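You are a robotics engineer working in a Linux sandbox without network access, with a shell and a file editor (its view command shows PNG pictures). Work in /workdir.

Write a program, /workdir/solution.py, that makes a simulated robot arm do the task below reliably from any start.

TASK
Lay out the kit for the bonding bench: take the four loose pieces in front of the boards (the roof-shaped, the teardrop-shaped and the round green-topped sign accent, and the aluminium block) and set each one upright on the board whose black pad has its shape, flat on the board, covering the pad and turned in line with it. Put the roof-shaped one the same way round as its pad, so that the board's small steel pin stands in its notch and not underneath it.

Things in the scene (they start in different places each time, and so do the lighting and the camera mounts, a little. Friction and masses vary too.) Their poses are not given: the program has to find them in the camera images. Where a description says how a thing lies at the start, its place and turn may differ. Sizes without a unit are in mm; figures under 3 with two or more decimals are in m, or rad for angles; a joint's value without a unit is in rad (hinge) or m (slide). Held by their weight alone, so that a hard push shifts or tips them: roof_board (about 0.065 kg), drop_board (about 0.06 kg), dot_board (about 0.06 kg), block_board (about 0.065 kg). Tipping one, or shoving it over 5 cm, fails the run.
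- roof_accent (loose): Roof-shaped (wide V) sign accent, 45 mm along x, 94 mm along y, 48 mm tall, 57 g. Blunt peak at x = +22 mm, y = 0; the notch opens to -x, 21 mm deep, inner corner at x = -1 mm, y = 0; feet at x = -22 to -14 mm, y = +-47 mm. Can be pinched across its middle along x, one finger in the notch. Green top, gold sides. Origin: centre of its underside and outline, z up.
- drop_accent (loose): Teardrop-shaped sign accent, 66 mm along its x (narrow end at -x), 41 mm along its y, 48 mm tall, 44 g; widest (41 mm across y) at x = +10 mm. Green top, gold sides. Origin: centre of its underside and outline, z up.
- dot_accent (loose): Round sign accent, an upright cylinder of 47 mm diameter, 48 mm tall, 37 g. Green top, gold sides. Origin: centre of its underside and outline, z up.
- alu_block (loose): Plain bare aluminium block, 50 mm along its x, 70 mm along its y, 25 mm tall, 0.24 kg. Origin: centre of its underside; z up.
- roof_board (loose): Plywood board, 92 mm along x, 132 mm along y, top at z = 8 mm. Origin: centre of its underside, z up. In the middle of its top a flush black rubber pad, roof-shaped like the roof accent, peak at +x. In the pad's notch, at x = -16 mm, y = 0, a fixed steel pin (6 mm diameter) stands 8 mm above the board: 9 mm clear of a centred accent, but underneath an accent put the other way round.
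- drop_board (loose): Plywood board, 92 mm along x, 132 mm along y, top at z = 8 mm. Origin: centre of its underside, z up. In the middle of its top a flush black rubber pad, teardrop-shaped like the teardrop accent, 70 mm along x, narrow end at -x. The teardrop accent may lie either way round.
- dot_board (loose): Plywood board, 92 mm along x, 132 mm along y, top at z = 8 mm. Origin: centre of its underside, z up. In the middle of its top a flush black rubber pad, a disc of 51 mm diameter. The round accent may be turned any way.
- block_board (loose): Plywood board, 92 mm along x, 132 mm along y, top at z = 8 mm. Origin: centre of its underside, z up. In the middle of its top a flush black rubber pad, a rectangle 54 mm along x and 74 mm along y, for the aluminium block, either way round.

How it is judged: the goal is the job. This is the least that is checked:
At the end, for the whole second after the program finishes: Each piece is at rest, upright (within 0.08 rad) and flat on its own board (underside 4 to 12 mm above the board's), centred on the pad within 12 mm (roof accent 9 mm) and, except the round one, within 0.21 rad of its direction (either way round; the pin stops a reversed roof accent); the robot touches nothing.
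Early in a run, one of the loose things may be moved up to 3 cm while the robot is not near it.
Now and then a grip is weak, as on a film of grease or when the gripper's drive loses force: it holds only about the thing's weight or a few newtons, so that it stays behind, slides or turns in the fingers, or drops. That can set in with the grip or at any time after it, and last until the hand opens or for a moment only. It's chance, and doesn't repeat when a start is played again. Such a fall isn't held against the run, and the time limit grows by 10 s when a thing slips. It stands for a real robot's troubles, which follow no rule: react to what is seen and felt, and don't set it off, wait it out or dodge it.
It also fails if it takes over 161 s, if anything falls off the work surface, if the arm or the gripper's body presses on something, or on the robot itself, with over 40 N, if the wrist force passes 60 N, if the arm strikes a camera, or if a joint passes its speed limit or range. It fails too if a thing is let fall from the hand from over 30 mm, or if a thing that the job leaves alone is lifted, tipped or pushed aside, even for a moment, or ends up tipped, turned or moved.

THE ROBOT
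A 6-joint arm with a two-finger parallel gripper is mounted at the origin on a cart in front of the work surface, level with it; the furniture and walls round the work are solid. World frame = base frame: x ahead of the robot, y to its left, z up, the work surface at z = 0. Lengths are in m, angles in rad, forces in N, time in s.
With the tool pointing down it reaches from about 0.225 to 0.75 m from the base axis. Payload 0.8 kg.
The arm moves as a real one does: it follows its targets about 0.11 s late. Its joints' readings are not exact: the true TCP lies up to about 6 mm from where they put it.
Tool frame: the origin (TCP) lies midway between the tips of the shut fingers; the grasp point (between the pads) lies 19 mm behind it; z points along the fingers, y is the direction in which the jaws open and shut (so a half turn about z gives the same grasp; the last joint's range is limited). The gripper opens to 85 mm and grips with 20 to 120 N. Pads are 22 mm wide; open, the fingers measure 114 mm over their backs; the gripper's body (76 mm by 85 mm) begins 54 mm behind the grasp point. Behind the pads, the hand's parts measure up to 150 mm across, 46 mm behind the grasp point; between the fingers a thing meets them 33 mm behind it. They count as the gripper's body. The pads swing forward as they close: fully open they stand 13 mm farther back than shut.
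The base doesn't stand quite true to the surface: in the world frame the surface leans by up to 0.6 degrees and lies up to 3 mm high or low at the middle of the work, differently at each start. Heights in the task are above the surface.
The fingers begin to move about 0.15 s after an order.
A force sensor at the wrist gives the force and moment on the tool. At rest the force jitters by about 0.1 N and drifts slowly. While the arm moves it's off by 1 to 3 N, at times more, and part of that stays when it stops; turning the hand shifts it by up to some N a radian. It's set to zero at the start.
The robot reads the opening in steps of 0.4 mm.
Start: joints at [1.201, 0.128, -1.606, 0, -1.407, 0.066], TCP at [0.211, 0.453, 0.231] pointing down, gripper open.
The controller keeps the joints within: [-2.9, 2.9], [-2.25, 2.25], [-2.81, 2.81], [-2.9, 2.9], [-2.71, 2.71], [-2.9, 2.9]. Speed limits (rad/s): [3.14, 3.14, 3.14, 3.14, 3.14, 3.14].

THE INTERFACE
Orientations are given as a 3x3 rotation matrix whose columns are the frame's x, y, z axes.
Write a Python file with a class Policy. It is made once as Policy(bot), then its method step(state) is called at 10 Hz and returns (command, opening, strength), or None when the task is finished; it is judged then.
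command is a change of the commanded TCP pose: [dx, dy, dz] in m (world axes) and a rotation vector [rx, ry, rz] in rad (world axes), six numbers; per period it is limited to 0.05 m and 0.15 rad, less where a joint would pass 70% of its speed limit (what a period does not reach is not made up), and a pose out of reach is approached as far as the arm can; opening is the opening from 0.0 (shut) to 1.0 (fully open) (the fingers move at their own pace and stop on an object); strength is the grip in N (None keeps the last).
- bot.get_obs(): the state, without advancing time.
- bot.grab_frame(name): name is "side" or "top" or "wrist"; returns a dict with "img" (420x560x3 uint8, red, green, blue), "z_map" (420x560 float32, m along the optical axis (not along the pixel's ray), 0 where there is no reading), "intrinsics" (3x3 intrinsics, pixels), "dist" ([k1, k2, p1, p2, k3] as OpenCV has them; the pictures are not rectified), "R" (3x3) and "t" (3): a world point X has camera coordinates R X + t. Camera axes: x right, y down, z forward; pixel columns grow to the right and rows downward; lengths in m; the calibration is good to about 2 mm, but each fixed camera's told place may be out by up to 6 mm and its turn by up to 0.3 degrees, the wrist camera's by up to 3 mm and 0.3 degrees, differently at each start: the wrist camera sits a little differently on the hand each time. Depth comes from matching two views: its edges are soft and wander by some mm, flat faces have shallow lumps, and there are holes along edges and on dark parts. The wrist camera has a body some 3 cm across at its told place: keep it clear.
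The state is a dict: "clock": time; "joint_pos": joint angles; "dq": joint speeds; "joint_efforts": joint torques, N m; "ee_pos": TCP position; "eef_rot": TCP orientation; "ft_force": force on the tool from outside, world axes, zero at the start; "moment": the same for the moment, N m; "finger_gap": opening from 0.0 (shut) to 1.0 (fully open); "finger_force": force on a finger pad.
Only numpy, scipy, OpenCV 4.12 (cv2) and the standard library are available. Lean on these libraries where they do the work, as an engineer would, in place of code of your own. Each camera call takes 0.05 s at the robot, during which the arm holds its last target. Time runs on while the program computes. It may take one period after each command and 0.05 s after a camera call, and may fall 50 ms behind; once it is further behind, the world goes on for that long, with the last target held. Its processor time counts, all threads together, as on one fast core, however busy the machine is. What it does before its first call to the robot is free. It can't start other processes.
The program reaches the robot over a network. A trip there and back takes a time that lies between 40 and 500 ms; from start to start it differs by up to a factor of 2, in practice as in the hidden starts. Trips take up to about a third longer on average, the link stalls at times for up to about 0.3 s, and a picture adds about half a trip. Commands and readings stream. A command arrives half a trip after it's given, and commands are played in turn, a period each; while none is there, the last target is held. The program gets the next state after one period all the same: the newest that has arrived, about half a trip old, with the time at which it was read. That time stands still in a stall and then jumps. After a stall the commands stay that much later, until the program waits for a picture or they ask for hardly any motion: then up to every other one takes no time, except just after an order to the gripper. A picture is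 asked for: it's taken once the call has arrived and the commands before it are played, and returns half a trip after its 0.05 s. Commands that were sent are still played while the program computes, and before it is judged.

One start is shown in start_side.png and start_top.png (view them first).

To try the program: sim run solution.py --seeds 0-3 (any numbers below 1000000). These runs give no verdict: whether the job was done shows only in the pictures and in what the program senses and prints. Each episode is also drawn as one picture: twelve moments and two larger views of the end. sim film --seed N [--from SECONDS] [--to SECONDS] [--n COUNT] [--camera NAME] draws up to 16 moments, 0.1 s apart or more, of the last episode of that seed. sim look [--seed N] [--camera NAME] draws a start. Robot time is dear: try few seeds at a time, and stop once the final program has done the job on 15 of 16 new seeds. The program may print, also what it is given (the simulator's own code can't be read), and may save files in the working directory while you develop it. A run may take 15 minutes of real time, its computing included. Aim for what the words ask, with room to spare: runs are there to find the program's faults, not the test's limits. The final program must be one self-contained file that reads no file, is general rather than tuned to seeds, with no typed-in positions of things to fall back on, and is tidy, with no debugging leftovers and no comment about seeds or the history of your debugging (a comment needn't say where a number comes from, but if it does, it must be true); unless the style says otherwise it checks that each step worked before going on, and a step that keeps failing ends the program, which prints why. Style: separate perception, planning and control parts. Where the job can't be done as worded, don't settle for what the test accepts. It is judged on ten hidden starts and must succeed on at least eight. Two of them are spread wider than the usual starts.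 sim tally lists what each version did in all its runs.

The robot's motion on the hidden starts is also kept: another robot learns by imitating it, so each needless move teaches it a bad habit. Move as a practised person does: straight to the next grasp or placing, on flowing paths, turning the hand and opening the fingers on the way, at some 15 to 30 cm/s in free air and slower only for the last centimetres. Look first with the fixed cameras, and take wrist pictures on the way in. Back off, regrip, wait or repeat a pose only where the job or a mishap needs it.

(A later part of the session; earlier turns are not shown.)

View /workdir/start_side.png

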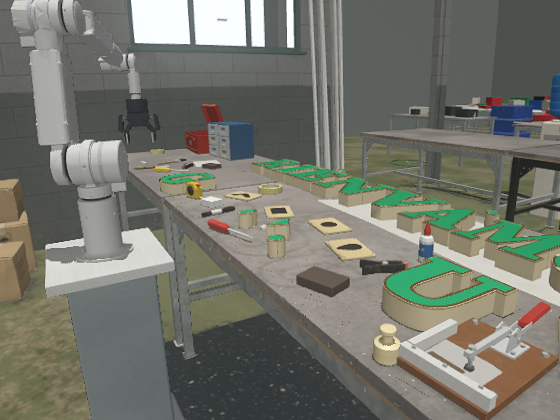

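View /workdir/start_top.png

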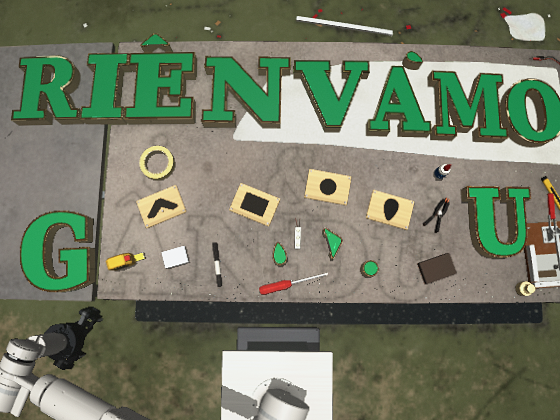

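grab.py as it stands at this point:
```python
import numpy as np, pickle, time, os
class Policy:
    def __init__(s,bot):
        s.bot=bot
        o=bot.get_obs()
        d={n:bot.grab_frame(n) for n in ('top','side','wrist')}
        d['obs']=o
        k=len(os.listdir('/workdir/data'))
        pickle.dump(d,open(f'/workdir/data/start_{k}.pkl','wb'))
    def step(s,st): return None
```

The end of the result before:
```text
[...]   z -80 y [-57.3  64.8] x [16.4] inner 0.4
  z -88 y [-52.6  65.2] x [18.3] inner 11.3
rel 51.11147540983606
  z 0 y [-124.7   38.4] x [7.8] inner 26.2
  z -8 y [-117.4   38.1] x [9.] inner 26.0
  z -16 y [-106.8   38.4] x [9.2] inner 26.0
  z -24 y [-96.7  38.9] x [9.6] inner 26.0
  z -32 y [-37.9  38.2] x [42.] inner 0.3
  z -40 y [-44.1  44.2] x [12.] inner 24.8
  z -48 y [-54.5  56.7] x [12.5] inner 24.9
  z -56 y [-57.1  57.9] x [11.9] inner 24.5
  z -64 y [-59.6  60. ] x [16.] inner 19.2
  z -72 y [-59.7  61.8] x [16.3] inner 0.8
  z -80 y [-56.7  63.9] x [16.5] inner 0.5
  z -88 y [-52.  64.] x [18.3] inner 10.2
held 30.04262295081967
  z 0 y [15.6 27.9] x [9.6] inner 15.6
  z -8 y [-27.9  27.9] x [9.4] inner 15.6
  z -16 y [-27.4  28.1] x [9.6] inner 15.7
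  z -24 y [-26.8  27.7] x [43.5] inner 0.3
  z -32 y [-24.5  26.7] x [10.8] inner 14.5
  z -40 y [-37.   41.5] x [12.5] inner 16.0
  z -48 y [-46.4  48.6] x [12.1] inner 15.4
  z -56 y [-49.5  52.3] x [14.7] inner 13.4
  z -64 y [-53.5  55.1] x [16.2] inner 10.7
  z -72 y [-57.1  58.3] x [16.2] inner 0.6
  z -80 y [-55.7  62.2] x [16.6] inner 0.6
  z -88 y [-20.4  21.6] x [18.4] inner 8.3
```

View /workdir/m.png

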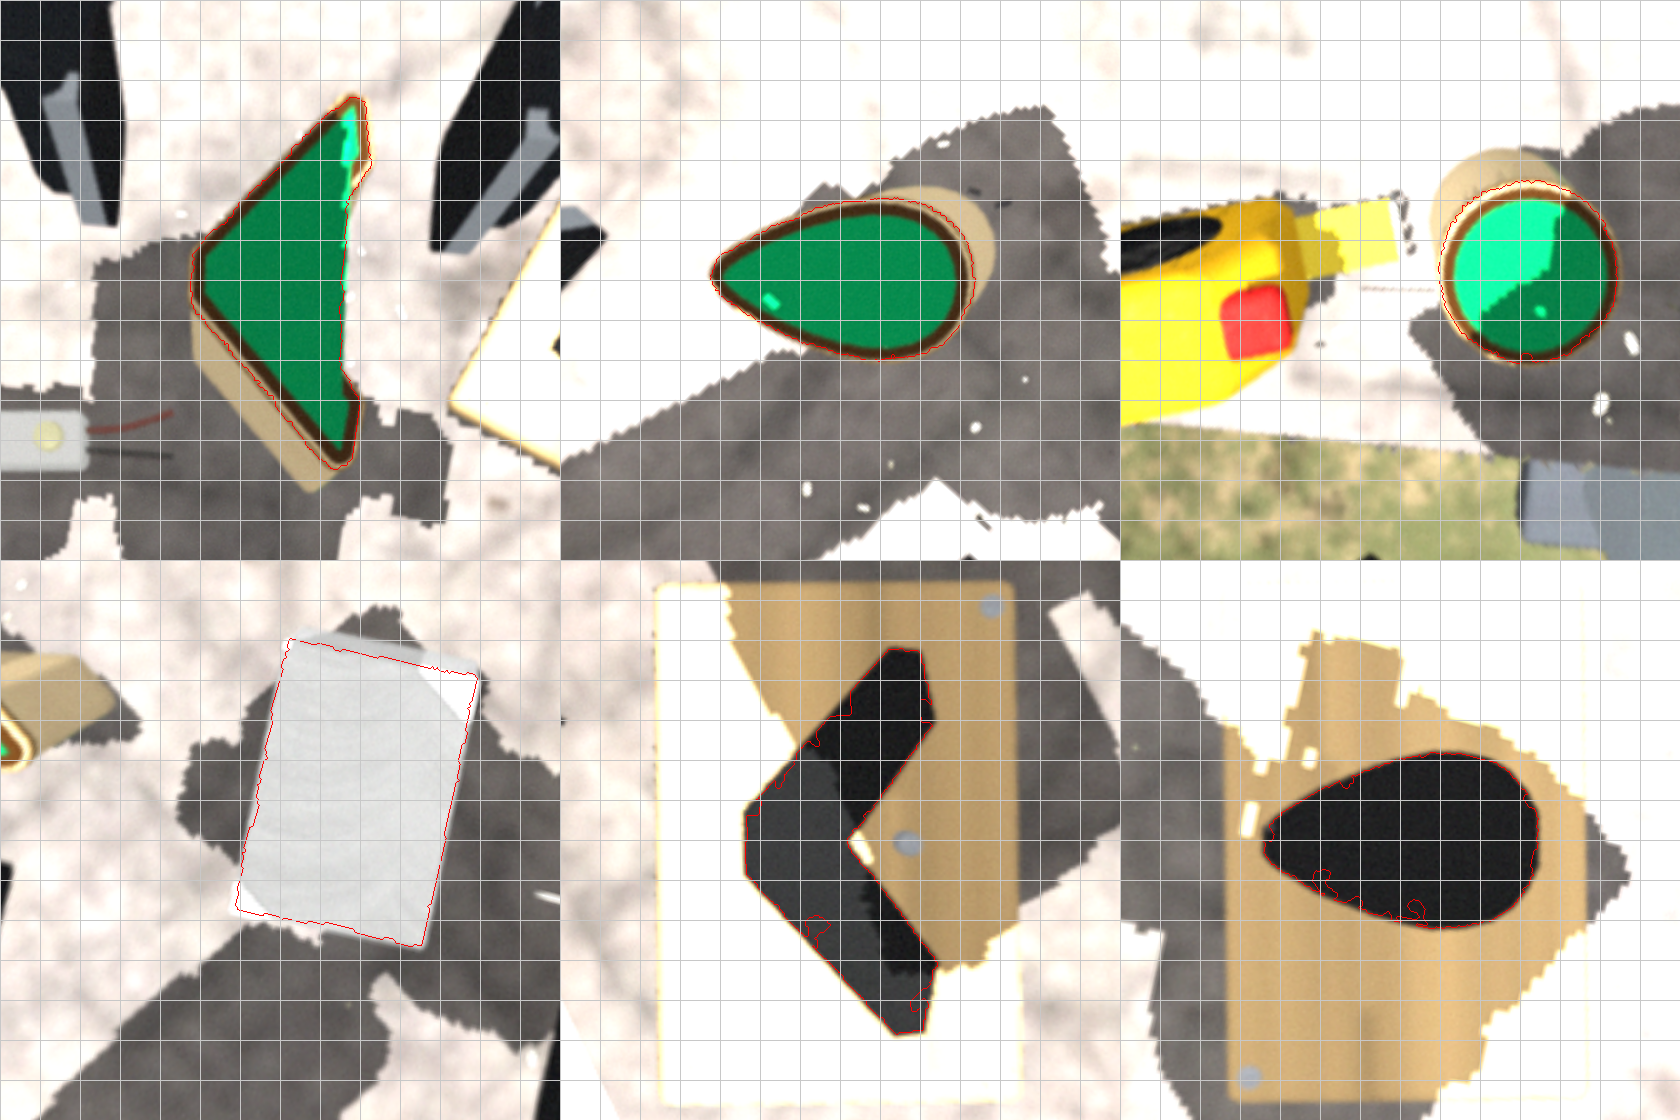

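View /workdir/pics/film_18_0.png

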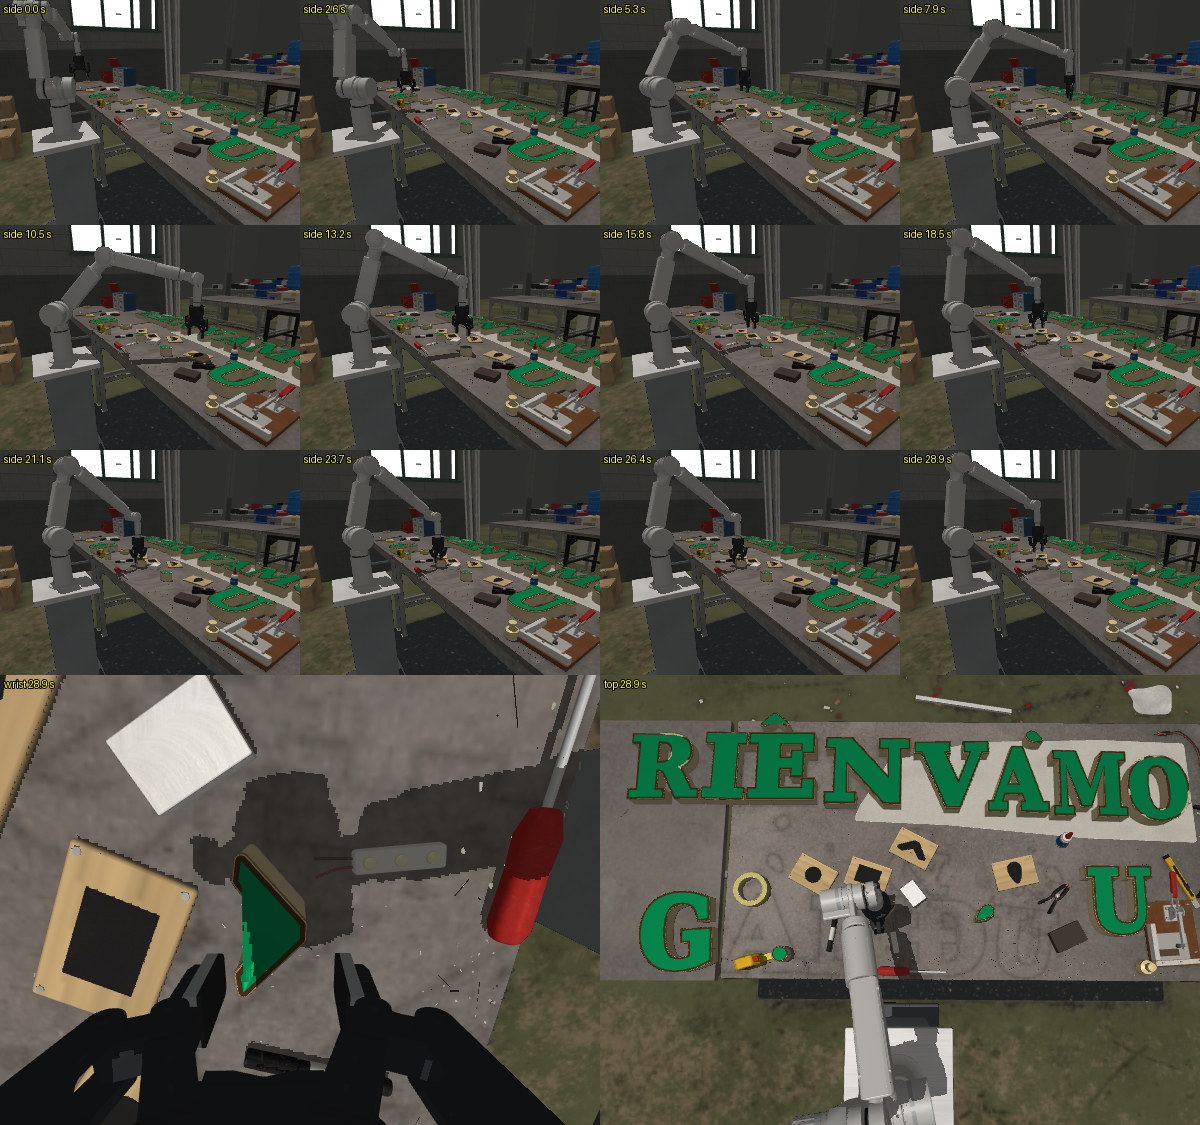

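```bash
cd /workdir; cat > solution.py <<'E'
"""Lay out the bonding kit: set each of four loose pieces on the board whose pad has its shape.

The top camera finds the pieces, the boards and the clutter. The wrist camera then measures
each piece on the way in, the held piece against its board before setting it down, and the
result as the fingers open.

Parts: geometry, the kit, perception, planning, control, and the job that ties them together.
A "pose" is a 4x4 matrix. A "hand" is [x, y, z, yaw, lean x, lean y] of the TCP.
"""
from collections import Counter
from dataclasses import dataclass
from functools import cached_property, lru_cache
from itertools import permutations

import cv2
import numpy as np
from scipy.ndimage import map_coordinates
from scipy.optimize import least_squares
from scipy.spatial import cKDTree
from scipy.spatial.distance import cdist
from scipy.spatial.transform import Rotation

cv2.setNumThreads(1)


class Mishap(Exception):
    """A step went wrong and may be tried again."""


class Failure(Exception):
    """The job cannot be finished."""


# ---------------------------------------------------------------- geometry

UP = np.array([0.0, 0.0, 1.0])
POINT_DOWN = np.diag([1.0, -1.0, -1.0, 1.0])
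SHOULDER_OFFSET = 0.033     # sideways offset of the arm's plane from the base axis


def wrap(angle):
    return (angle + np.pi) % (2 * np.pi) - np.pi


def make_pose(position=(0, 0, 0), yaw=0.0, lean=(0, 0)):
    """Pose turned by yaw about z, then leaned by a horizontal rotation vector."""
    pose = np.eye(4)
    turns = Rotation.from_rotvec([[lean[0], lean[1], 0], [0, 0, yaw]]).as_matrix()
    pose[:3, :3] = turns[0] @ turns[1]
    pose[:3, 3] = position
    return pose


def tilt_of(pose):
    return float(np.arccos(np.clip(pose[2, 2], -1, 1)))


def lean_to(axis):
    """Horizontal rotation vector that takes the vertical to a unit axis."""
    side = np.array([-axis[1], axis[0]])
    return side / max(np.linalg.norm(side), 1e-9) * np.arccos(np.clip(axis[2], -1, 1))


def yaw_of(pose):
    level = make_pose(lean=-lean_to(pose[:3, 2])) @ pose
    return float(np.arctan2(level[1, 0], level[0, 0]))


def to_world(pose, points):
    return points @ pose[:3, :3].T + pose[:3, 3]


def to_local(pose, points):
    return (points - pose[:3, 3]) @ pose[:3, :3]


def base_angle(hand):
    """Angle of the first joint. The last joint stands at this angle less the hand's yaw."""
    x, y = hand[..., 0], hand[..., 1]
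    return np.arctan2(y, x) + np.arcsin(SHOULDER_OFFSET / np.hypot(x, y))


def hand_pose(hand):
    return make_pose(hand[:3], hand[3], hand[4:]) @ POINT_DOWN


def hand_of(tool_pose):
    """Hand vector of a tool pose, with the yaw on the branch that the last joint can reach."""
    pose = tool_pose @ POINT_DOWN
    base = base_angle(pose[:3, 3])
    return np.r_[pose[:3, 3], base + wrap(yaw_of(pose) - base), lean_to(pose[:3, 2])]


# ---------------------------------------------------------------- the kit

BOARD_TOP = 0.008


def mirrored(half_mm):
    """Polygon (m) from its half at y >= 0 (mm)."""
    half = np.array(half_mm, float) / 1000
    return np.vstack([half, half[::-1] * [1, -1]])


def rectangle(x_mm, y_mm):
    return mirrored([(x_mm / 2, y_mm / 2), (-x_mm / 2, y_mm / 2)])


def disc(diameter_mm):
    angles = np.linspace(0, np.pi, 19)
    return mirrored(np.c_[np.cos(angles), np.sin(angles)] * diameter_mm / 2)


class Shape:
    """A flat figure, kept as a signed distance field (negative inside)."""

    CELL, SIZE = 0.0005, 400

    def __init__(self, outline, grow=0.0, hole=None):
        inside = np.zeros((self.SIZE, self.SIZE), np.uint8)
        cv2.fillPoly(inside, [np.round(self._cells(outline)).astype(np.int32)], 1)
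        depth, gap = (cv2.distanceTransform(m, cv2.DIST_L2, 5) for m in (inside, 1 - inside))
        self.field = (gap - depth) * self.CELL - grow
        if hole is not None:
            self.field = np.maximum(self.field, -hole.field)
        contours, _ = cv2.findContours((self.field < 0).astype(np.uint8), cv2.RETR_LIST,
                                       cv2.CHAIN_APPROX_NONE)
        self.border = (np.vstack(contours)[::6, 0] - self.SIZE / 2) * self.CELL
        self.radius = np.linalg.norm(self.border, axis=1).max()

    def _cells(self, points):
        return points / self.CELL + self.SIZE / 2

    def distance(self, points):
        return map_coordinates(self.field, self._cells(points).T[::-1], order=1, mode="nearest")

    def rough_distance(self, x, y):
        """Nearest-cell distance, for searching over very many points."""
        col, row = (np.clip(self._cells(v), 0, self.SIZE - 1).astype(np.int32) for v in (x, y))
        return self.field[row, col]


@dataclass(frozen=True)
class Pinch:
    """A grasp from above, in the piece's frame."""
    x: float
    yaw: float
    width: float
    cost: float = 0.0

    def tool_pose(self, height):
        return make_pose((self.x, 0, height), self.yaw) @ POINT_DOWN


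@dataclass(frozen=True, eq=False)
class Kind:
    name: str
    height: float
    colour: str             # of the top face
    body: Shape             # outline of the whole piece
    face: Shape             # outline of the coloured top face
    pad: Shape
    pinches: tuple
    tip_heights: tuple      # usual and greatest height of the TCP above the underside
    turns: tuple            # (yaw on the pad, cost) of each allowed way round
    is_round: bool = False

    @cached_property
    def board(self):
        """The bare plywood of this piece's board."""
        return Shape(rectangle(92, 132), hole=self.pad)


def build_kit():
    roof = mirrored([(22.5, 7.5), (-14, 47), (-20, 47), (-22.5, 30), (-1, 0)])
    # Seen from above, the roof's green face spans most of the notch.
    roof_seen = mirrored([(22.5, 7.5), (-14, 47), (-20, 47), (-22.5, 30), (-19, 20)])
    drop = mirrored([(33, 0), (32.3, 6), (29.5, 12.3), (24, 17.3), (17, 19.8), (10, 20.5),
                     (-1, 19), (-10, 16), (-20, 11.2), (-29, 5.3), (-33, 1.5)])
    dot, block = disc(47), rectangle(50, 70)
    rim, pad_rim, quarter = -0.0035, 0.0015, np.pi / 2
    all_round = np.arange(24) * np.pi / 12
    return (
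        Kind("roof accent", 0.048, "green", Shape(roof_seen), Shape(roof_seen, rim),
             Shape(roof, pad_rim), (Pinch(0.007, quarter, 0.030), Pinch(0.007, -quarter, 0.030)),
             (0.018, 0.030), ((0, 0),)),
        # Reversed, the teardrop is allowed but leaves some of its pad bare: a last resort.
        Kind("teardrop accent", 0.048, "green", Shape(drop), Shape(drop, rim),
             Shape(drop, pad_rim), (Pinch(0.007, 0, 0.041), Pinch(0.007, np.pi, 0.041)),
             (0.012, 0.030), ((0, 0), (np.pi, 6.0))),
        Kind("round accent", 0.048, "green", Shape(dot), Shape(dot, rim), Shape(dot, 0.002),
             tuple(Pinch(0, yaw, 0.047) for yaw in all_round),
             (0.012, 0.030), tuple((yaw, 0) for yaw in all_round), is_round=True),
        Kind("aluminium block", 0.025, "grey", Shape(block), Shape(block, -0.0005),
             Shape(rectangle(54, 74)),
             (Pinch(0, quarter, 0.050), Pinch(0, -quarter, 0.050),
              Pinch(0, 0, 0.070, 3.0), Pinch(0, np.pi, 0.070, 3.0)),
             (0.004, 0.011), ((0, 0), (np.pi, 0))),
    )


KIT = build_kit()


# ---------------------------------------------------------------- perception

WORK_RADII = (0.2, 0.8)     # pieces and boards are looked for this far from the base axis
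CEILING = 0.18              # what is higher than this above the bench is the robot
FULL_TURN = np.arange(36) * np.pi / 18


@lru_cache(maxsize=None)
def pixel_rays(intrinsics, dist, size):
    """Ray of each pixel in the camera's frame, scaled to unit depth."""
    lens = np.reshape(intrinsics, (3, 3))
    x, y = cv2.initInverseRectificationMap(lens, np.array(dist), None, np.eye(3), size[::-1],
                                           cv2.CV_32FC1)
    return np.dstack([x, y, np.ones_like(x)])


def grown(mask, pixels):
    return cv2.dilate(mask.astype(np.uint8), np.ones((2 * pixels + 1,) * 2, np.uint8)) > 0


def thinned(points, count):
    return points[::len(points) // count + 1]


def in_work_area(point):
    return point[0] > 0 and WORK_RADII[0] < np.hypot(*point[:2]) < WORK_RADII[1]


def fit_plane(points, tolerance):
    """Frame of the plane that holds most of the points, with z pointing upwards."""
    points = thinned(points, 600).astype(float)
    a, b, c = points[np.random.default_rng(0).integers(len(points), size=(3, 80))]
    normals = np.cross(b - a, c - a)
    lengths = np.linalg.norm(normals, axis=1)
    misses = np.abs(points @ normals.T - (a * normals).sum(1))
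    near = misses < tolerance * lengths
    inliers = near[:, near.sum(0).argmax()]
    for _ in range(3):
        centre = points[inliers].mean(0)
        normal = np.linalg.eigh(np.cov(points[inliers].T))[1][:, 0]
        inliers = np.abs((points - centre) @ normal) < tolerance
    return make_pose(centre, lean=lean_to(normal if normal[2] > 0 else -normal))


class View:
    """One picture as world points, with their heights above the bench."""

    def __init__(self, frame):
        self.pose = np.eye(4)
        self.pose[:3, :3] = frame["R"].T
        self.pose[:3, 3] = -frame["R"].T @ frame["t"]
        self.focal = frame["intrinsics"][0, 0]
        self.red, self.green, self.blue = cv2.split(frame["img"].astype(np.float32))
        depth = cv2.medianBlur(frame["z_map"], 3)
        self.valid = depth > 0
        self.rays = pixel_rays(tuple(frame["intrinsics"].ravel()), tuple(frame["dist"]),
                               depth.shape)
        self.points = cv2.transform(self.rays * depth[..., None], self.pose[:3])
        self.noise = 0.0015 + 0.002 * self.pose[2, 3]       # depth gets rougher with range
        x, y, z = cv2.split(self.points)
        self.in_range = self.valid & (x > WORK_RADII[0]) & (x * x + y * y < 0.9 ** 2)
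        level = (self.in_range & (np.abs(z) < 0.03))[::5, ::5]
        self.bench = fit_plane(self.points[::5, ::5][level], self.noise)
        self.height = self.height_over(self.bench)

    def height_over(self, plane, window=np.s_[:, :]):
        row = np.linalg.inv(plane)[2:3]
        return np.where(self.valid[window], cv2.transform(self.points[window], row), -1)

    def pixel_size(self, plane):
        return np.linalg.norm(plane[:3, 3] - self.pose[:3, 3]) / self.focal

    def onto(self, plane, pixels):
        """Where the rays of pixels (column, row) meet a plane, in the plane's own x and y."""
        camera = np.linalg.inv(plane) @ self.pose
        rays = self.rays[pixels[:, 1], pixels[:, 0]] @ camera[:3, :3].T
        return camera[:2, 3] - rays[:, :2] * camera[2, 3] / rays[:, 2:]

    def edge_points(self, contours, plane):
        """Contour points on a plane, without those made by the frame or by nearer things."""
        hidden = self.height_over(plane) > 0.005 + self.noise
        hidden[[0, -1]] = hidden[:, [0, -1]] = True
        pixels = np.vstack(contours)[:, 0]
        return self.onto(plane, pixels[~grown(hidden, 2)[pixels[:, 1], pixels[:, 0]]])

    @cached_property
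    def board_plane(self):
        return self.bench @ make_pose((0, 0, BOARD_TOP))

    @cached_property
    def plywood_contours(self):
        """Contours of what is low and yellower than the bench, and their hierarchy."""
        yellow = (self.green - self.blue) / (self.green + self.blue + 30)
        bare = (self.in_range & (np.abs(self.height) < self.noise))[::5, ::5]
        mask = yellow > np.median(yellow[::5, ::5][bare]) + 0.06
        mask &= self.in_range & (np.abs(self.height - BOARD_TOP) < 0.001 + 1.5 * self.noise)
        contours, hierarchy = cv2.findContours(cv2.medianBlur(mask.astype(np.uint8), 3),
                                               cv2.RETR_CCOMP, cv2.CHAIN_APPROX_NONE)
        least = 0.05 / self.pixel_size(self.board_plane)
        return [(contour, hierarchy[0, i, 3] >= 0) for i, contour in enumerate(contours)
                if len(contour) > least]

    @cached_property
    def plywood_edges(self):
        contours = [contour for contour, _ in self.plywood_contours]
        return self.edge_points(contours, self.board_plane) if contours else np.empty((0, 2))

    def faces(self, colour, near=None, within=0.0):
        """Raised flat faces of a colour, each as its plane and its edge points."""
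        if colour == "green":
            mask = (self.green > 1.5 * self.red + 5) & (self.green > self.blue)
        else:
            least = np.minimum(np.minimum(self.red, self.green), self.blue)
            most = np.maximum(np.maximum(self.red, self.green), self.blue)
            mask = (least > 40) & (least > 0.72 * most) & (self.height > 0.015)
        mask &= self.in_range & (self.height > 0.003) & (self.height < CEILING)
        count, labels, stats, _ = cv2.connectedComponentsWithStats(mask.astype(np.uint8))
        found = []
        for label in np.flatnonzero(stats[1:, cv2.CC_STAT_AREA] > 60) + 1:
            left, top, width, height, _ = stats[label]
            window = np.s_[top:top + height, left:left + width]
            blob = labels[window] == label
            points = self.points[window][blob]
            centre = points.mean(0)
            if not in_work_area(centre) or points.std(0).max() > 0.04:
                continue
            if near is not None and np.linalg.norm(centre[:2] - near[:2]) > within:
                continue
            plane = fit_plane(points, self.noise)
            if colour == "grey":
                blob &= np.abs(self.height_over(plane, window)) < 1.5 * self.noise
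            contours, _ = cv2.findContours(blob.astype(np.uint8), cv2.RETR_EXTERNAL,
                                           cv2.CHAIN_APPROX_NONE, offset=(int(left), int(top)))
            found.append((plane, self.edge_points([max(contours, key=len)], plane)))
        return found

    def obstacles(self, below, stride):
        """Points of whatever stands on the bench, without the robot (all above a height)."""
        mask = self.in_range & (self.height > 0.002 + self.noise) & ~grown(self.height > below, 4)
        return self.points[::stride, ::stride][mask[::stride, ::stride]].astype(float)


@dataclass
class Match:
    pose: np.ndarray
    fit: float          # share of the edge points that lie on the shape's outline
    seen: float         # share of the outline that has edge points on it

    @property
    def score(self):
        return self.fit * self.seen


def match_shape(view, shape, plane, points, centre, reach, yaws):
    """Lay a shape over edge points: search a grid round a centre, then refine."""
    if len(points) < 15:
        return Match(plane, 0.0, 0.0)
    pixel = view.pixel_size(plane)
    few = (thinned(points, 70) - centre).astype(np.float32)
    steps = np.arange(-reach, reach + 1e-6, 0.004, dtype=np.float32)
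    dx, dy = (few[:, i] - shift.reshape(-1, 1) for i, shift in enumerate(np.meshgrid(steps, steps)))
    cos, sin = (f(yaws).astype(np.float32).reshape(-1, 1, 1) for f in (np.cos, np.sin))
    misses = np.abs(shape.rough_distance(cos * dx + sin * dy, cos * dy - sin * dx))
    turn, row, col = np.unravel_index(np.minimum(misses, 0.006).sum(2).argmin(),
                                      (len(yaws), len(steps), len(steps)))
    points = thinned(points, 400)

    def local(guess):
        c, s = np.cos(guess[2]), np.sin(guess[2])
        return (points - guess[:2]) @ np.array([[c, -s], [s, c]])

    def miss(guess):
        return shape.distance(local(guess)) + pixel / 2     # contours run just inside the edge

    tolerance = 0.0015 + pixel / 2
    start = np.r_[centre + steps[[col, row]], yaws[turn]]
    best = start + least_squares(lambda change: miss(start + change), np.zeros(3), loss="cauchy",
                                 f_scale=tolerance / 2, x_scale=(0.002, 0.002, 0.05),
                                 ftol=1e-3, gtol=None, max_nfev=12).x
    gaps, _ = cKDTree(local(best)).query(shape.border)
    return Match(plane @ make_pose((best[0], best[1], 0), best[2]),
                 np.mean(np.abs(miss(best)) < tolerance), np.mean(gaps < tolerance + pixel))


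def match_piece(view, kind, face, reach):
    plane, edges = face
    match = match_shape(view, kind.face, plane, edges, np.zeros(2), reach,
                        FULL_TURN[:1] if kind.is_round else FULL_TURN)
    match.pose = match.pose @ make_pose((0, 0, -kind.height))
    return match


def find_pieces(view):
    """Poses of the pieces whose top faces are in full view."""
    best = {}
    for colour in ("green", "grey"):
        kinds = [kind for kind in KIT if kind.colour == colour]
        for face in view.faces(colour):
            matches = {kind: match_piece(view, kind, face, 0.004) for kind in kinds}
            kind = max(kinds, key=lambda k: matches[k].score)
            if matches[kind].score > (best[kind].score if kind in best else 0.65):
                best[kind] = matches[kind]
    return {kind: match.pose for kind, match in best.items()}


def track_piece(view, kind, near, within):
    """Pose of one piece, perhaps partly hidden, near a point. None if it isn't seen there."""
    matches = [match_piece(view, kind, face, 0.016)
               for face in view.faces(kind.colour, near, within)]
    good = [match for match in matches if match.fit > 0.75 and match.seen > 0.4]
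    return max(good, key=lambda match: match.score).pose if good else None


def match_board(view, kind, centre, reach, yaws):
    edges = view.plywood_edges
    edges = edges[np.linalg.norm(edges - centre, axis=1) < kind.board.radius + reach]
    return match_shape(view, kind.board, view.board_plane, edges, centre, reach, yaws)


def find_boards(view):
    """Poses of the middles of the boards' tops, told apart by their pads."""
    best = {}
    for contour, is_hole in view.plywood_contours:
        edges = view.onto(view.board_plane, contour[:, 0])
        if not is_hole or not 0.001 < cv2.contourArea(edges.astype(np.float32)) < 0.006:
            continue
        centre = edges.mean(0)
        kind = max(KIT, key=lambda k: match_shape(view, k.pad, view.board_plane, edges, centre,
                                                  0.004, FULL_TURN).score)
        match = match_board(view, kind, centre, 0.008, FULL_TURN)
        if match.seen > (best[kind].seen if kind in best else 0.6):
            best[kind] = match
    return {kind: match.pose for kind, match in best.items()}


def track_board(view, kind, last, reach, least_seen):
    """Pose of a board, perhaps partly hidden, near its last pose. None if it isn't seen."""
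    last = np.linalg.inv(view.board_plane) @ last
    yaws = yaw_of(last) + np.linspace(-10, 10, 11) * reach
    match = match_board(view, kind, last[:2, 3], reach, yaws)
    return match.pose if match.seen > least_seen else None


def without_piece(points, kind, pose, margin):
    """The points that don't belong to a piece."""
    local = to_local(pose, points)
    return points[kind.body.distance(local[:, :2]) > margin]


class Scene:
    """What is known of the pieces, the boards and the clutter."""

    def __init__(self, view):
        self.pieces, self.boards = find_pieces(view), find_boards(view)
        self.placed = set()
        self.clutter = view.obstacles(CEILING, 1)
        for kind, pose in self.pieces.items():
            self.clutter = without_piece(self.clutter, kind, pose, 0.008)

    def missing(self):
        return ([f"the {kind.name}" for kind in KIT if kind not in self.pieces]
                + [f"the {kind.name}'s board" for kind in KIT if kind not in self.boards])

    def remaining(self):
        return [kind for kind in KIT if kind not in self.placed]

    def update(self, view, skip=None):
        """Take in a new top view. Returns the pieces that it shows."""
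        pieces = {kind: pose for kind, pose in find_pieces(view).items() if kind is not skip}
        self.pieces.update(pieces)
        for kind in KIT:
            board = track_board(view, kind, self.boards[kind], 0.04, 0.45)
            if board is None:
                continue
            self.boards[kind] = board
            if kind in pieces and misplacement(kind, pieces[kind], board)[0] > 0.008:
                self.placed.discard(kind)
        return pieces

    def obstacles(self, skip=None):
        tops = [to_world(pose, np.insert(kind.body.border, 2, kind.height, axis=1))
                for kind, pose in self.pieces.items() if kind is not skip]
        return np.vstack([self.clutter, *tops])


def misplacement(kind, piece, board):
    """A piece's distance from the middle of its pad, turn from it, tilt and height over it."""
    pose = np.linalg.inv(board) @ piece
    turn = 0.0 if kind.is_round else min(abs(wrap(yaw_of(pose) - yaw)) for yaw, _ in kind.turns)
    return np.hypot(*pose[:2, 3]), turn, tilt_of(pose), pose[2, 3]


# ---------------------------------------------------------------- planning

PERIOD = 0.1
SPEED, ACCELERATION = 0.28, 0.7
TURN_SPEED, WRIST_SPEED = 1.35, 1.9
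WRIST_RANGE = 2.8           # usable range of the last joint
FULL_GAP = 0.085
SIDE_GAP = 0.011            # between each open finger and the piece
HOVER = 0.04                # wrist pictures are taken this far above the goal
HEADROOM = 0.028            # kept between what travels and what it passes over
MAX_LEAN = 0.5


def open_gap(pinch):
    return min(pinch.width + 2 * SIDE_GAP, FULL_GAP)


def intrusion(tool_pose, pinch, obstacles, margin):
    """How far obstacles reach up into the open hand, made wider by a margin."""
    half = open_gap(pinch) / 2
    tip = 0.013 * (pinch.width / FULL_GAP) ** 2.5       # open pads stand back from the TCP
    #         centre x, half x, half y, height above the TCP
    parts = ((0.0, 0.012, half + 0.0145, tip),          # fingers
             (0.0, 0.016, half + 0.033, 0.042),         # knuckles
             (0.0, 0.020, 0.075, 0.060),                # linkage
             (0.0, 0.038, 0.043, 0.073),                # body
             (0.077, 0.020, 0.030, 0.122))              # camera
    x, y, z = to_local(tool_pose, obstacles).T
    return max(np.max(-z[(np.abs(x - middle) < half_x + margin) & (np.abs(y) < half_y + margin)],
                      initial=-1.0) - height for middle, half_x, half_y, height in parts)


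def nearby(points, pose):
    return points[np.linalg.norm(points[:, :2] - pose[:2, 3], axis=1) < 0.13]


def wrist_angle(hand):
    return abs(base_angle(hand) - hand[3])


def move_cost(start, goal):
    """Roughly the seconds a move takes, with a little extra for turning at all."""
    turn = abs(goal[3] - start[3])
    travel = np.linalg.norm(goal[:2] - start[:2])
    return max(travel / SPEED, turn / TURN_SPEED) + 0.2 * turn + 0.05 * wrist_angle(goal) ** 2


@dataclass
class Transfer:
    """How to take one piece to its pad."""
    kind: Kind
    pinch: Pinch
    tip_height: float
    turn: float         # yaw of the piece on its pad
    grasp: np.ndarray
    release: np.ndarray
    cost: float


def plan_transfer(kind, piece, board, hand, round_piece, round_board):
    """The quickest way to move a piece that keeps the hand clear at both ends, or None."""
    if tilt_of(piece) > MAX_LEAN:
        return None
    if kind.is_round:
        piece = piece @ make_pose(yaw=hand[3] - yaw_of(piece))
        board = board @ make_pose(yaw=hand[3] - yaw_of(board))
    round_piece, round_board = nearby(round_piece, piece), nearby(round_board, board)
    usual, highest = kind.tip_heights
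    seats = [board @ make_pose(yaw=turn) for turn, _ in kind.turns]
    grasps = [(hand_of(piece @ pinch.tool_pose(usual)), pinch) for pinch in kind.pinches]
    best = None
    for grasp, pinch in sorted(grasps, key=lambda option: move_cost(hand, option[0])):
        cost = pinch.cost + move_cost(hand, grasp)
        if wrist_angle(grasp) > WRIST_RANGE or best and cost > best.cost:
            continue
        held = pinch.tool_pose(usual)
        base = base_angle(board[:3, 3])
        yaws = base + wrap(yaw_of(board) + np.array(kind.turns)[:, 0] + pinch.yaw - base)
        carries = [move_cost(grasp, np.r_[board[:3, 3], yaw]) + extra
                   for yaw, (_, extra) in zip(yaws, kind.turns)]
        for index in np.argsort(carries):
            if abs(yaws[index] - base) > WRIST_RANGE or best and cost + carries[index] > best.cost:
                continue
            tight, roomy = (0.004 + max(intrusion(piece @ held, pinch, round_piece, margin),
                                        intrusion(seats[index] @ held, pinch, round_board, margin))
                            for margin in (0.004, 0.012))
            if usual + tight > highest:
                continue
            tip_height = usual + max(0.0, roomy if usual + roomy <= highest else tight)
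            total = cost + carries[index] + 60 * np.clip(roomy, 0, 0.04)
            if best is None or total < best.cost:
                raised = pinch.tool_pose(tip_height)
                best = Transfer(kind, pinch, tip_height, kind.turns[index][0],
                                hand_of(piece @ raised), hand_of(seats[index] @ raised), total)
    return best


def plan_next(scene, hand):
    """The transfer that begins the shortest round of the remaining pieces, or None."""
    def idle_travel(order):
        stops = [hand[:2]] + [scene.boards[kind][:2, 3] for kind in order]
        return sum(np.linalg.norm(scene.pieces[kind][:2, 3] - stop)
                   for kind, stop in zip(order, stops))

    orders = sorted(permutations(scene.remaining()), key=idle_travel)
    for kind in dict.fromkeys(order[0] for order in orders):
        others = scene.obstacles(skip=kind)
        transfer = plan_transfer(kind, scene.pieces[kind], scene.boards[kind], hand, others, others)
        if transfer:
            return transfer
    return None


def plan_release(transfer, piece, board, tool_pose):
    """The hand that seats a piece, as it is really held, on its pad."""
    kind = transfer.kind
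    turn = yaw_of(np.linalg.inv(board) @ piece) if kind.is_round else transfer.turn
    return hand_of(board @ make_pose(yaw=turn) @ np.linalg.inv(piece) @ tool_pose)


def bezier(first, control, last):
    u = np.linspace(0, 1, 30)[:, None]
    return (1 - u) ** 2 * first + 2 * u * (1 - u) * np.array(control) + u ** 2 * last


def path_along(start, goal, profile):
    """Hands from a profile of (share of the way across, height)."""
    path = start + profile[:, :1] * (goal - start)
    path[:, 2] = profile[:, 1]
    base = base_angle(path)
    path[:, 3] = np.clip(path[:, 3], base - WRIST_RANGE - 0.06, base + WRIST_RANGE + 0.06)
    return path


def swing_path(start, goal, obstacles, hang=0.0):
    """One curve up, across and down to the goal, or to as near above it as is safe.

    hang is how far a held piece reaches below the TCP.
    """
    shares = np.linspace(0, 1, 21)
    obstacles = obstacles[obstacles[:, 2] > 0.015]
    ranges = cdist(start[:2] + shares[:, None] * (goal - start)[:2], obstacles[:, :2])
    tops = np.where(ranges < 0.07, obstacles[:, 2] + hang,
                    np.where(ranges < 0.11, obstacles[:, 2] - 0.042, 0.0))
    floor = tops.max(1, initial=BOARD_TOP + hang) + HEADROOM
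    corner = 0.1 / max(np.linalg.norm((goal - start)[:2]), 0.2)
    leave = max(start[2], floor[shares <= corner].max() - HEADROOM / 2)
    arrive = max(goal[2], floor[shares >= 1 - corner].max() - HEADROOM / 2)
    first = max(floor.max(), leave + min(0.03, leave - start[2]))
    last = max(floor.max(), arrive + 0.015)
    out, back = ((share, first + share * (last - first)) for share in (corner, 1 - corner))
    return path_along(start, goal, np.vstack([
        (0, start[2]), bezier((0, leave), (0, first), out), bezier(back, (1, last), (1, arrive))]))


def approach_path(start, goal, aligned_at):
    """A curve that lines up with the goal by a given height and then goes straight down."""
    if np.linalg.norm((goal - start)[:2]) > 0.02 or abs(goal[3] - start[3]) > 0.3:
        aligned_at = max(aligned_at, start[2] - 0.015)
    aligned_at = min(aligned_at, start[2])
    curve = bezier((0, start[2]), (1, (start[2] + aligned_at) / 2), (1, aligned_at))
    path = path_along(start, goal, np.vstack([curve, (1, goal[2])]))
    slant = hand_pose(goal)[:3, 2]
    offset = (path[:, 2:3] - goal[2]) * slant[:2] / slant[2]
    path[:-1, :2] += offset[:-1] * np.linspace(0, 1, len(curve))[:, None]
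    return path


def timed(path, gentle=False):
    """One hand per period along a path, within the limits of speed and acceleration.

    A gentle move slows down over its last centimetres.
    """
    weights = np.r_[1, 1, 1, np.full(3, SPEED / TURN_SPEED)]
    lengths = np.r_[0, np.linalg.norm(np.diff(path, axis=0) * weights, axis=1).cumsum()]
    if lengths[-1] < 1e-4:
        return path[-1:]
    along, step = np.linspace(0, lengths[-1], int(lengths[-1] / 0.002) + 4, retstep=True)
    path = np.column_stack([np.interp(along, lengths, column) for column in path.T])
    slope = np.gradient(path, step, axis=0)
    bend = np.linalg.norm(np.gradient(slope[:, :3], step, axis=0), axis=1)
    wrist = np.gradient(base_angle(path) - path[:, 3], step)
    speed = 1 / np.max([np.linalg.norm(slope[:, :3], axis=1) / SPEED,
                        np.linalg.norm(slope[:, 3:], axis=1) / TURN_SPEED,
                        np.abs(wrist) / WRIST_SPEED, np.sqrt(bend / (2 * ACCELERATION))], axis=0)
    if gentle:
        speed = np.minimum(speed, 0.025 + 4 * along[::-1])
    speed[[0, -1]] = 0
    gain = 2 * ACCELERATION * along
    speed = np.sqrt(np.maximum(0, np.minimum(
        np.minimum.accumulate(speed ** 2 - gain) + gain,
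        np.minimum.accumulate((speed ** 2 + gain)[::-1])[::-1] - gain)))
    times = np.r_[0, np.cumsum(2 * step / (speed[1:] + speed[:-1]))]
    ticks = np.linspace(0, times[-1], int(np.ceil(times[-1] / PERIOD)) + 1)[1:]
    return np.column_stack([np.interp(ticks, times, column) for column in path.T])


# ---------------------------------------------------------------- control

GRIP_FORCE = 22.0
BUMP_FORCE = 10.0


class Arm:
    """Streams commands. Its moves are generators that yield one command per period."""

    def __init__(self, bot):
        self.bot = bot
        self.state = bot.get_obs()
        self.hand = hand_of(self.measured_pose())       # where the commands so far lead
        self.gap = FULL_GAP
        self.last_step = np.zeros(6)
        frame = bot.grab_frame("wrist")
        world_to_camera = np.eye(4)
        world_to_camera[:3] = np.c_[frame["R"], frame["t"]]
        self.tool_in_camera = world_to_camera @ self.measured_pose()

    def measured_pose(self):
        pose = np.eye(4)
        pose[:3] = np.c_[self.state["eef_rot"], self.state["ee_pos"]]
        return pose

    def measured_gap(self):
        return self.state["finger_gap"] * FULL_GAP

    def look(self, camera):
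        view = View(self.bot.grab_frame(camera))
        self.state = self.bot.get_obs()
        self.last_step = np.zeros(6)
        measured = hand_of(self.measured_pose())
        astray = np.abs(measured - self.hand) > np.repeat([0.004, 0.02], 3)
        if astray.any() and np.abs(self.state["dq"]).max() < 0.01 and not self.pressing():
            self.hand = measured        # the controller cut a command short
        return view

    def pressing(self):
        return self.state["finger_force"] > 1 and self.hand[2] < self.state["ee_pos"][2]

    def command(self, hand):
        turn = hand_pose(hand)[:3, :3] @ hand_pose(self.hand)[:3, :3].T
        change = np.r_[hand[:3] - self.hand[:3], Rotation.from_matrix(turn).as_rotvec()]
        self.hand, self.last_step = hand, hand - self.hand
        return change, self.gap / FULL_GAP, GRIP_FORCE

    def wait(self, periods):
        for _ in range(periods):
            yield self.command(self.hand)

    def brake(self):
        step = self.last_step * [1, 1, self.last_step[2] > 0, 1, 1, 1]
        for share in (0.6, 0.25):
            yield self.command(self.hand + share * step)

    def travel(self, path, gap=None, abort=lambda: False):
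        """Follow a path, setting the fingers once under way. False if it was aborted."""
        hands = timed(path)
        for index, hand in enumerate(hands):
            if abort():
                yield from self.brake()
                return False
            if gap is not None and index >= len(hands) // 3:
                self.gap = gap
            yield self.command(hand)
        return True

    def descend(self, path):
        """Follow a path gently. On a bump, take the pressure off and return False."""
        rest_force = self.state["ft_force"][2]
        for hand in timed(path, gentle=True):
            if self.state["ft_force"][2] - rest_force > BUMP_FORCE:
                eased = self.hand.copy()
                eased[2] = np.clip(self.state["ee_pos"][2], eased[2], eased[2] + 0.045)
                yield self.command(eased)
                return False
            yield self.command(hand)
        return True

    def rise(self, height):
        goal = self.hand.copy()
        goal[2] = max(goal[2], height)
        yield from self.travel(np.array([self.hand, goal]))

    def await_fingers(self):
        """Wait until the fingers press on something or have reached their gap."""
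        for _ in range(15):
            if self.state["finger_force"] > GRIP_FORCE / 2 and self.gap == 0:
                return
            if abs(self.measured_gap() - self.gap) < 0.004:
                return
            yield from self.wait(1)


# ---------------------------------------------------------------- the job

MAX_TRIES = 5
SEATED = (0.005, 0.1, 0.05, 0.0035)     # largest distance, turn, tilt and height accepted


def raised(hand, height):
    return hand + [0, 0, height, 0, 0, 0]


class Policy:
    def __init__(self, bot):
        self.arm = Arm(bot)
        self.scene = None
        self.job = self.run()

    def step(self, state):
        self.arm.state = state
        return next(self.job, None)

    def run(self):
        try:
            self.survey()
            yield from self.lay_out()
            print("All four pieces are on their pads.")
        except Failure as failure:
            print(f"Stopped: {failure}.")

    def survey(self):
        for _ in range(3):
            self.scene = Scene(self.arm.look("top"))
            if not self.scene.missing():
                return
        raise Failure("can't find " + ", ".join(self.scene.missing()))

    def lay_out(self):
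        arm, scene, tries = self.arm, self.scene, Counter()
        while scene.remaining():
            transfer = plan_next(scene, arm.hand)
            if transfer is None:
                raise Failure("no clear grasp on the "
                              + ", ".join(kind.name for kind in scene.remaining()))
            kind = transfer.kind
            tries[kind] += 1
            if tries[kind] > MAX_TRIES:
                raise Failure(f"the {kind.name} failed {MAX_TRIES} times")
            try:
                transfer = yield from self.pick(transfer)
                yield from self.place(transfer)
            except Mishap as mishap:
                print(f"{arm.state['clock']:.1f} s: the {kind.name} {mishap}.")
                yield from self.search(kind)
            if not scene.remaining():
                yield from arm.rise(arm.hand[2] + 0.08)
                scene.update(arm.look("top"))

    def pick(self, transfer):
        """Go to a piece, measure it on the way in and grip it. Returns the final plan."""
        arm, scene, kind = self.arm, self.scene, transfer.kind
        for _ in range(3):
            hover = raised(transfer.grasp, kind.height - transfer.tip_height + HOVER)
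            yield from arm.travel(swing_path(arm.hand, hover, scene.obstacles()),
                                  open_gap(transfer.pinch))
            view = arm.look("wrist")
            piece = track_piece(view, kind, scene.pieces[kind][:3, 3], 0.06)
            if piece is None:
                raise Mishap("isn't where it was seen")
            scene.pieces[kind] = piece
            around = without_piece(view.obstacles(arm.hand[2] - 0.012, 3), kind, piece, 0.005)
            transfer = plan_transfer(kind, piece, scene.boards[kind], arm.hand, around,
                                     scene.obstacles(skip=kind))
            if transfer is None:
                raise Mishap("has no room round it for the fingers")
            if abs(transfer.grasp[3] - arm.hand[3]) < 0.5:
                break
        arm.gap = open_gap(transfer.pinch)
        above = piece[2, 3] + kind.height + 0.01
        if not (yield from arm.descend(approach_path(arm.hand, transfer.grasp, above))):
            yield from arm.rise(above + HOVER)
            raise Mishap("or its neighbour was in the fingers' way")
        arm.gap = 0.0
        yield from arm.wait(2)
        scene.update(arm.look("top"), skip=kind)
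        yield from arm.await_fingers()
        if not self.holding(transfer) or arm.state["finger_force"] < GRIP_FORCE / 2:
            arm.gap = open_gap(transfer.pinch)
            yield from arm.await_fingers()
            yield from arm.rise(above + HOVER)
            raise Mishap("wasn't gripped properly")
        return transfer

    def holding(self, transfer):
        return abs(self.arm.measured_gap() - transfer.pinch.width) < 0.008

    def place(self, transfer):
        """Carry a piece to its board, line it up with the pad, set it down and check it."""
        arm, scene, kind = self.arm, self.scene, transfer.kind
        hover = raised(transfer.release, HOVER)
        hover[:2] = to_world(scene.boards[kind] @ make_pose(yaw=transfer.turn),
                             np.array([transfer.pinch.x, 0, 0]))[:2]
        path = swing_path(arm.hand, hover, scene.obstacles(skip=kind), transfer.tip_height)
        if not (yield from arm.travel(path, abort=lambda: not self.holding(transfer))):
            raise Mishap("slipped out of the fingers")
        view = arm.look("wrist")
        if not self.holding(transfer):
            raise Mishap("slipped out of the fingers")
        tool_pose = view.pose @ arm.tool_in_camera
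        piece = track_piece(view, kind, tool_pose[:3, 3], 0.04)
        board = track_board(view, kind, scene.boards[kind], 0.044, 0.25)
        if piece is None or board is None:
            raise Failure(f"can't see the held {kind.name} and its board")
        scene.boards[kind] = board
        release = plan_release(transfer, piece, board, tool_pose)
        yield from arm.descend(approach_path(arm.hand, raised(release, -0.0005),
                                             release[2] + 0.015))
        yield from arm.wait(1)
        arm.gap = open_gap(transfer.pinch)
        yield from arm.wait(3)
        view = arm.look("wrist")
        yield from arm.await_fingers()
        piece = track_piece(view, kind, board[:3, 3], 0.05)
        if piece is None:
            raise Mishap("isn't on its board")
        scene.pieces[kind] = piece
        if np.any(np.abs(misplacement(kind, piece, board)) > SEATED):
            raise Mishap("isn't seated on its pad")
        scene.placed.add(kind)

    def search(self, kind):
        yield from self.arm.rise(0.15)
        if kind not in self.scene.update(self.arm.look("top")):
            raise Failure("lost")
E
cat > t_top.py <<'E'
import pickle,time,sys,glob,numpy as np,cv2
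import solution as S
np.set_printoptions(precision=3,suppress=True,linewidth=200)
oms=S.match_shape
def draw(im,f,shape,pose,z,col):
    P=S.to_world(pose,np.insert(shape.border,2,z,axis=1))
    uv,_=cv2.projectPoints(P,cv2.Rodrigues(f['R'])[0],f['t'],f['intrinsics'],np.array(f['dist']))
    s=im.shape[1]/560
    for u in uv[:,0]: cv2.circle(im,(int((u[0]+.5)*s),int((u[1]+.5)*s)),1,col,-1)
if __name__=='__main__':
  ims=[]
  for k in range(16):
    d=pickle.load(open(f'data/start_{k}.pkl','rb')); f=d['top']
    t=time.process_time(); v=S.View(f); t1=time.process_time(); sc=S.Scene(v); t2=time.process_time()
    hand=np.array([.211,.453,.231,1.135,0,0])
    if sc.missing(): print(k,sc.missing()); continue
    tr=S.plan_next(sc,hand); t3=time.process_time(); sc.update(v); t4=time.process_time()
    out=[]
    for kind in S.KIT:
        o=sc.obstacles(skip=kind); p=S.plan_transfer(kind,sc.pieces[kind],sc.boards[kind],hand,o,o)
        out.append(None if p is None else (round(p.tip_height*1000),round(p.cost,1).item(),round(p.pinch.width*1000)))
    sco={c:[[round(S.match_piece(v,kd,fc,.004).score,2).item() for kd in S.KIT if kd.colour==c] for fc in v.faces(c)] for c in('green','grey')}
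    print(k,np.diff([t,t1,t2,t3,t4]),len(sc.clutter),out,sco,np.array([S.tilt_of(p) for p in sc.pieces.values()]))
    im=cv2.resize(f['img'][...,::-1],None,fx=2,fy=2)
    for kind in S.KIT:
        draw(im,f,kind.body,sc.pieces[kind],kind.height,(0,0,255)); draw(im,f,kind.board,sc.boards[kind],0,(255,0,0))
    ims.append(im[240:620,160:960])
  cv2.imwrite('m.png',np.vstack([np.hstack(ims[i:i+2]) for i in range(0,8,2)]))
E
python3 t_top.py
```

```text
0 [0.076 0.176 0.054 0.099] 19103 [(23, 5.3, 30), (12, 4.3, 41), (20, 2.2, 47), (7, 3.2, 50)] {'green': [[1.0, 0.56, 0.37], [0.54, 1.0, 0.56], [0.36, 0.65, 1.0]], 'grey': [[1.0], [0.15]]} [0.259 0.078 0.077 0.058]
1 [0.018 0.176 0.003 0.083] 19033 [(19, 4.2, 30), (24, 5.7, 41), (12, 2.7, 47), (8, 4.5, 50)] {'green': [[1.0, 0.66, 0.33], [0.31, 0.57, 1.0], [0.53, 1.0, 0.54]], 'grey': [[0.81]]} [0.112 0.085 0.14  0.02 ]
2 [0.011 0.177 0.003 0.093] 17993 [(21, 3.7, 30), (12, 2.7, 41), (18, 4.7, 47), (11, 4.9, 50)] {'green': [[0.97, 0.63, 0.34], [0.38, 0.63, 1.0], [0.52, 1.0, 0.53]], 'grey': [[0.83], [0.21], [0.18]]} [0.034 0.097 0.077 0.082]
3 ['the aluminium block']
4 ['the aluminium block']
5 [0.006 0.145 0.005 0.078] 18754 [(18, 4.4, 30), (12, 3.4, 41), (12, 3.8, 47), (9, 3.7, 50)] {'green': [[1.0, 0.63, 0.35], [0.49, 1.0, 0.51], [0.3, 0.63, 1.0]], 'grey': [[0.82]]} [0.1   0.156 0.125 0.078]
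6 [0.013 0.166 0.003 0.093] 18009 [(18, 4.7, 30), (28, 4.0, 41), (12, 2.6, 47), (4, 4.5, 50)] {'green': [[0.37, 0.62, 1.0], [0.98, 0.58, 0.35], [0.58, 1.0, 0.51]], 'grey': [[0.13], [0.71], [0.2]]} [0.071 0.16  0.098 0.071]
7 [0.01  0.166 0.005 0.091] 18930 [(18, 3.7, 30), (17, 4.0, 41), (19, 4.6, 47), (5, 4.9, 70)] {'green': [[1.0, 0.6, 0.39], [0.53, 1.0, 0.55], [0.38, 0.63, 1.0]], 'grey': [[0.25], [0.77]]} [0.121 0.051 0.025 0.019]
8 [0.01  0.155 0.006 0.085] 18875 [(18, 3.5, 30), (18, 10.2, 41), (21, 3.3, 47), (7, 7.8, 70)] {'green': [[0.35, 0.63, 1.0], [0.52, 1.0, 0.59], [1.0, 0.57, 0.33]], 'grey': [[0.95]]} [0.156 0.014 0.137 0.017]
9 ['the aluminium block']
10 [0.011 0.162 0.004 0.085] 18173 [None, (30, 8.0, 41), (13, 3.4, 47), (4, 2.4, 50)] {'green': [[0.31, 0.59, 1.0], [1.0, 0.59, 0.37], [0.48, 1.0, 0.55]], 'grey': [[0.86], [0.12]]} [0.093 0.043 0.088 0.022]
11 [0.007 0.156 0.005 0.083] 19173 [(23, 6.0, 30), (12, 5.1, 41), (12, 2.7, 47), (10, 2.9, 50)] {'green': [[1.0, 0.53, 0.32], [0.37, 0.57, 1.0], [0.55, 1.0, 0.62]], 'grey': [[0.93], [0.19]]} [0.079 0.045 0.017 0.053]
12 [0.007 0.155 0.003 0.08 ] 17897 [(18, 4.1, 30), (12, 3.8, 41), (12, 4.0, 47), (8, 5.2, 50)] {'green': [[0.58, 1.0, 0.55], [0.35, 0.58, 1.0], [1.0, 0.59, 0.32]], 'grey': [[0.21], [0.94]]} [0.055 0.136 0.103 0.042]
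13 ['the aluminium block']
14 ['the aluminium block']
15 [0.007 0.17  0.005 0.091] 18900 [(29, 3.8, 30), None, (12, 2.3, 47), (4, 4.9, 70)] {'green': [[0.49, 1.0, 0.61], [0.95, 0.57, 0.37], [0.4, 0.62, 1.0]], 'grey': [[0.27], [0.08], [0.84]]} [0.12  0.056 0.045 0.071]
```

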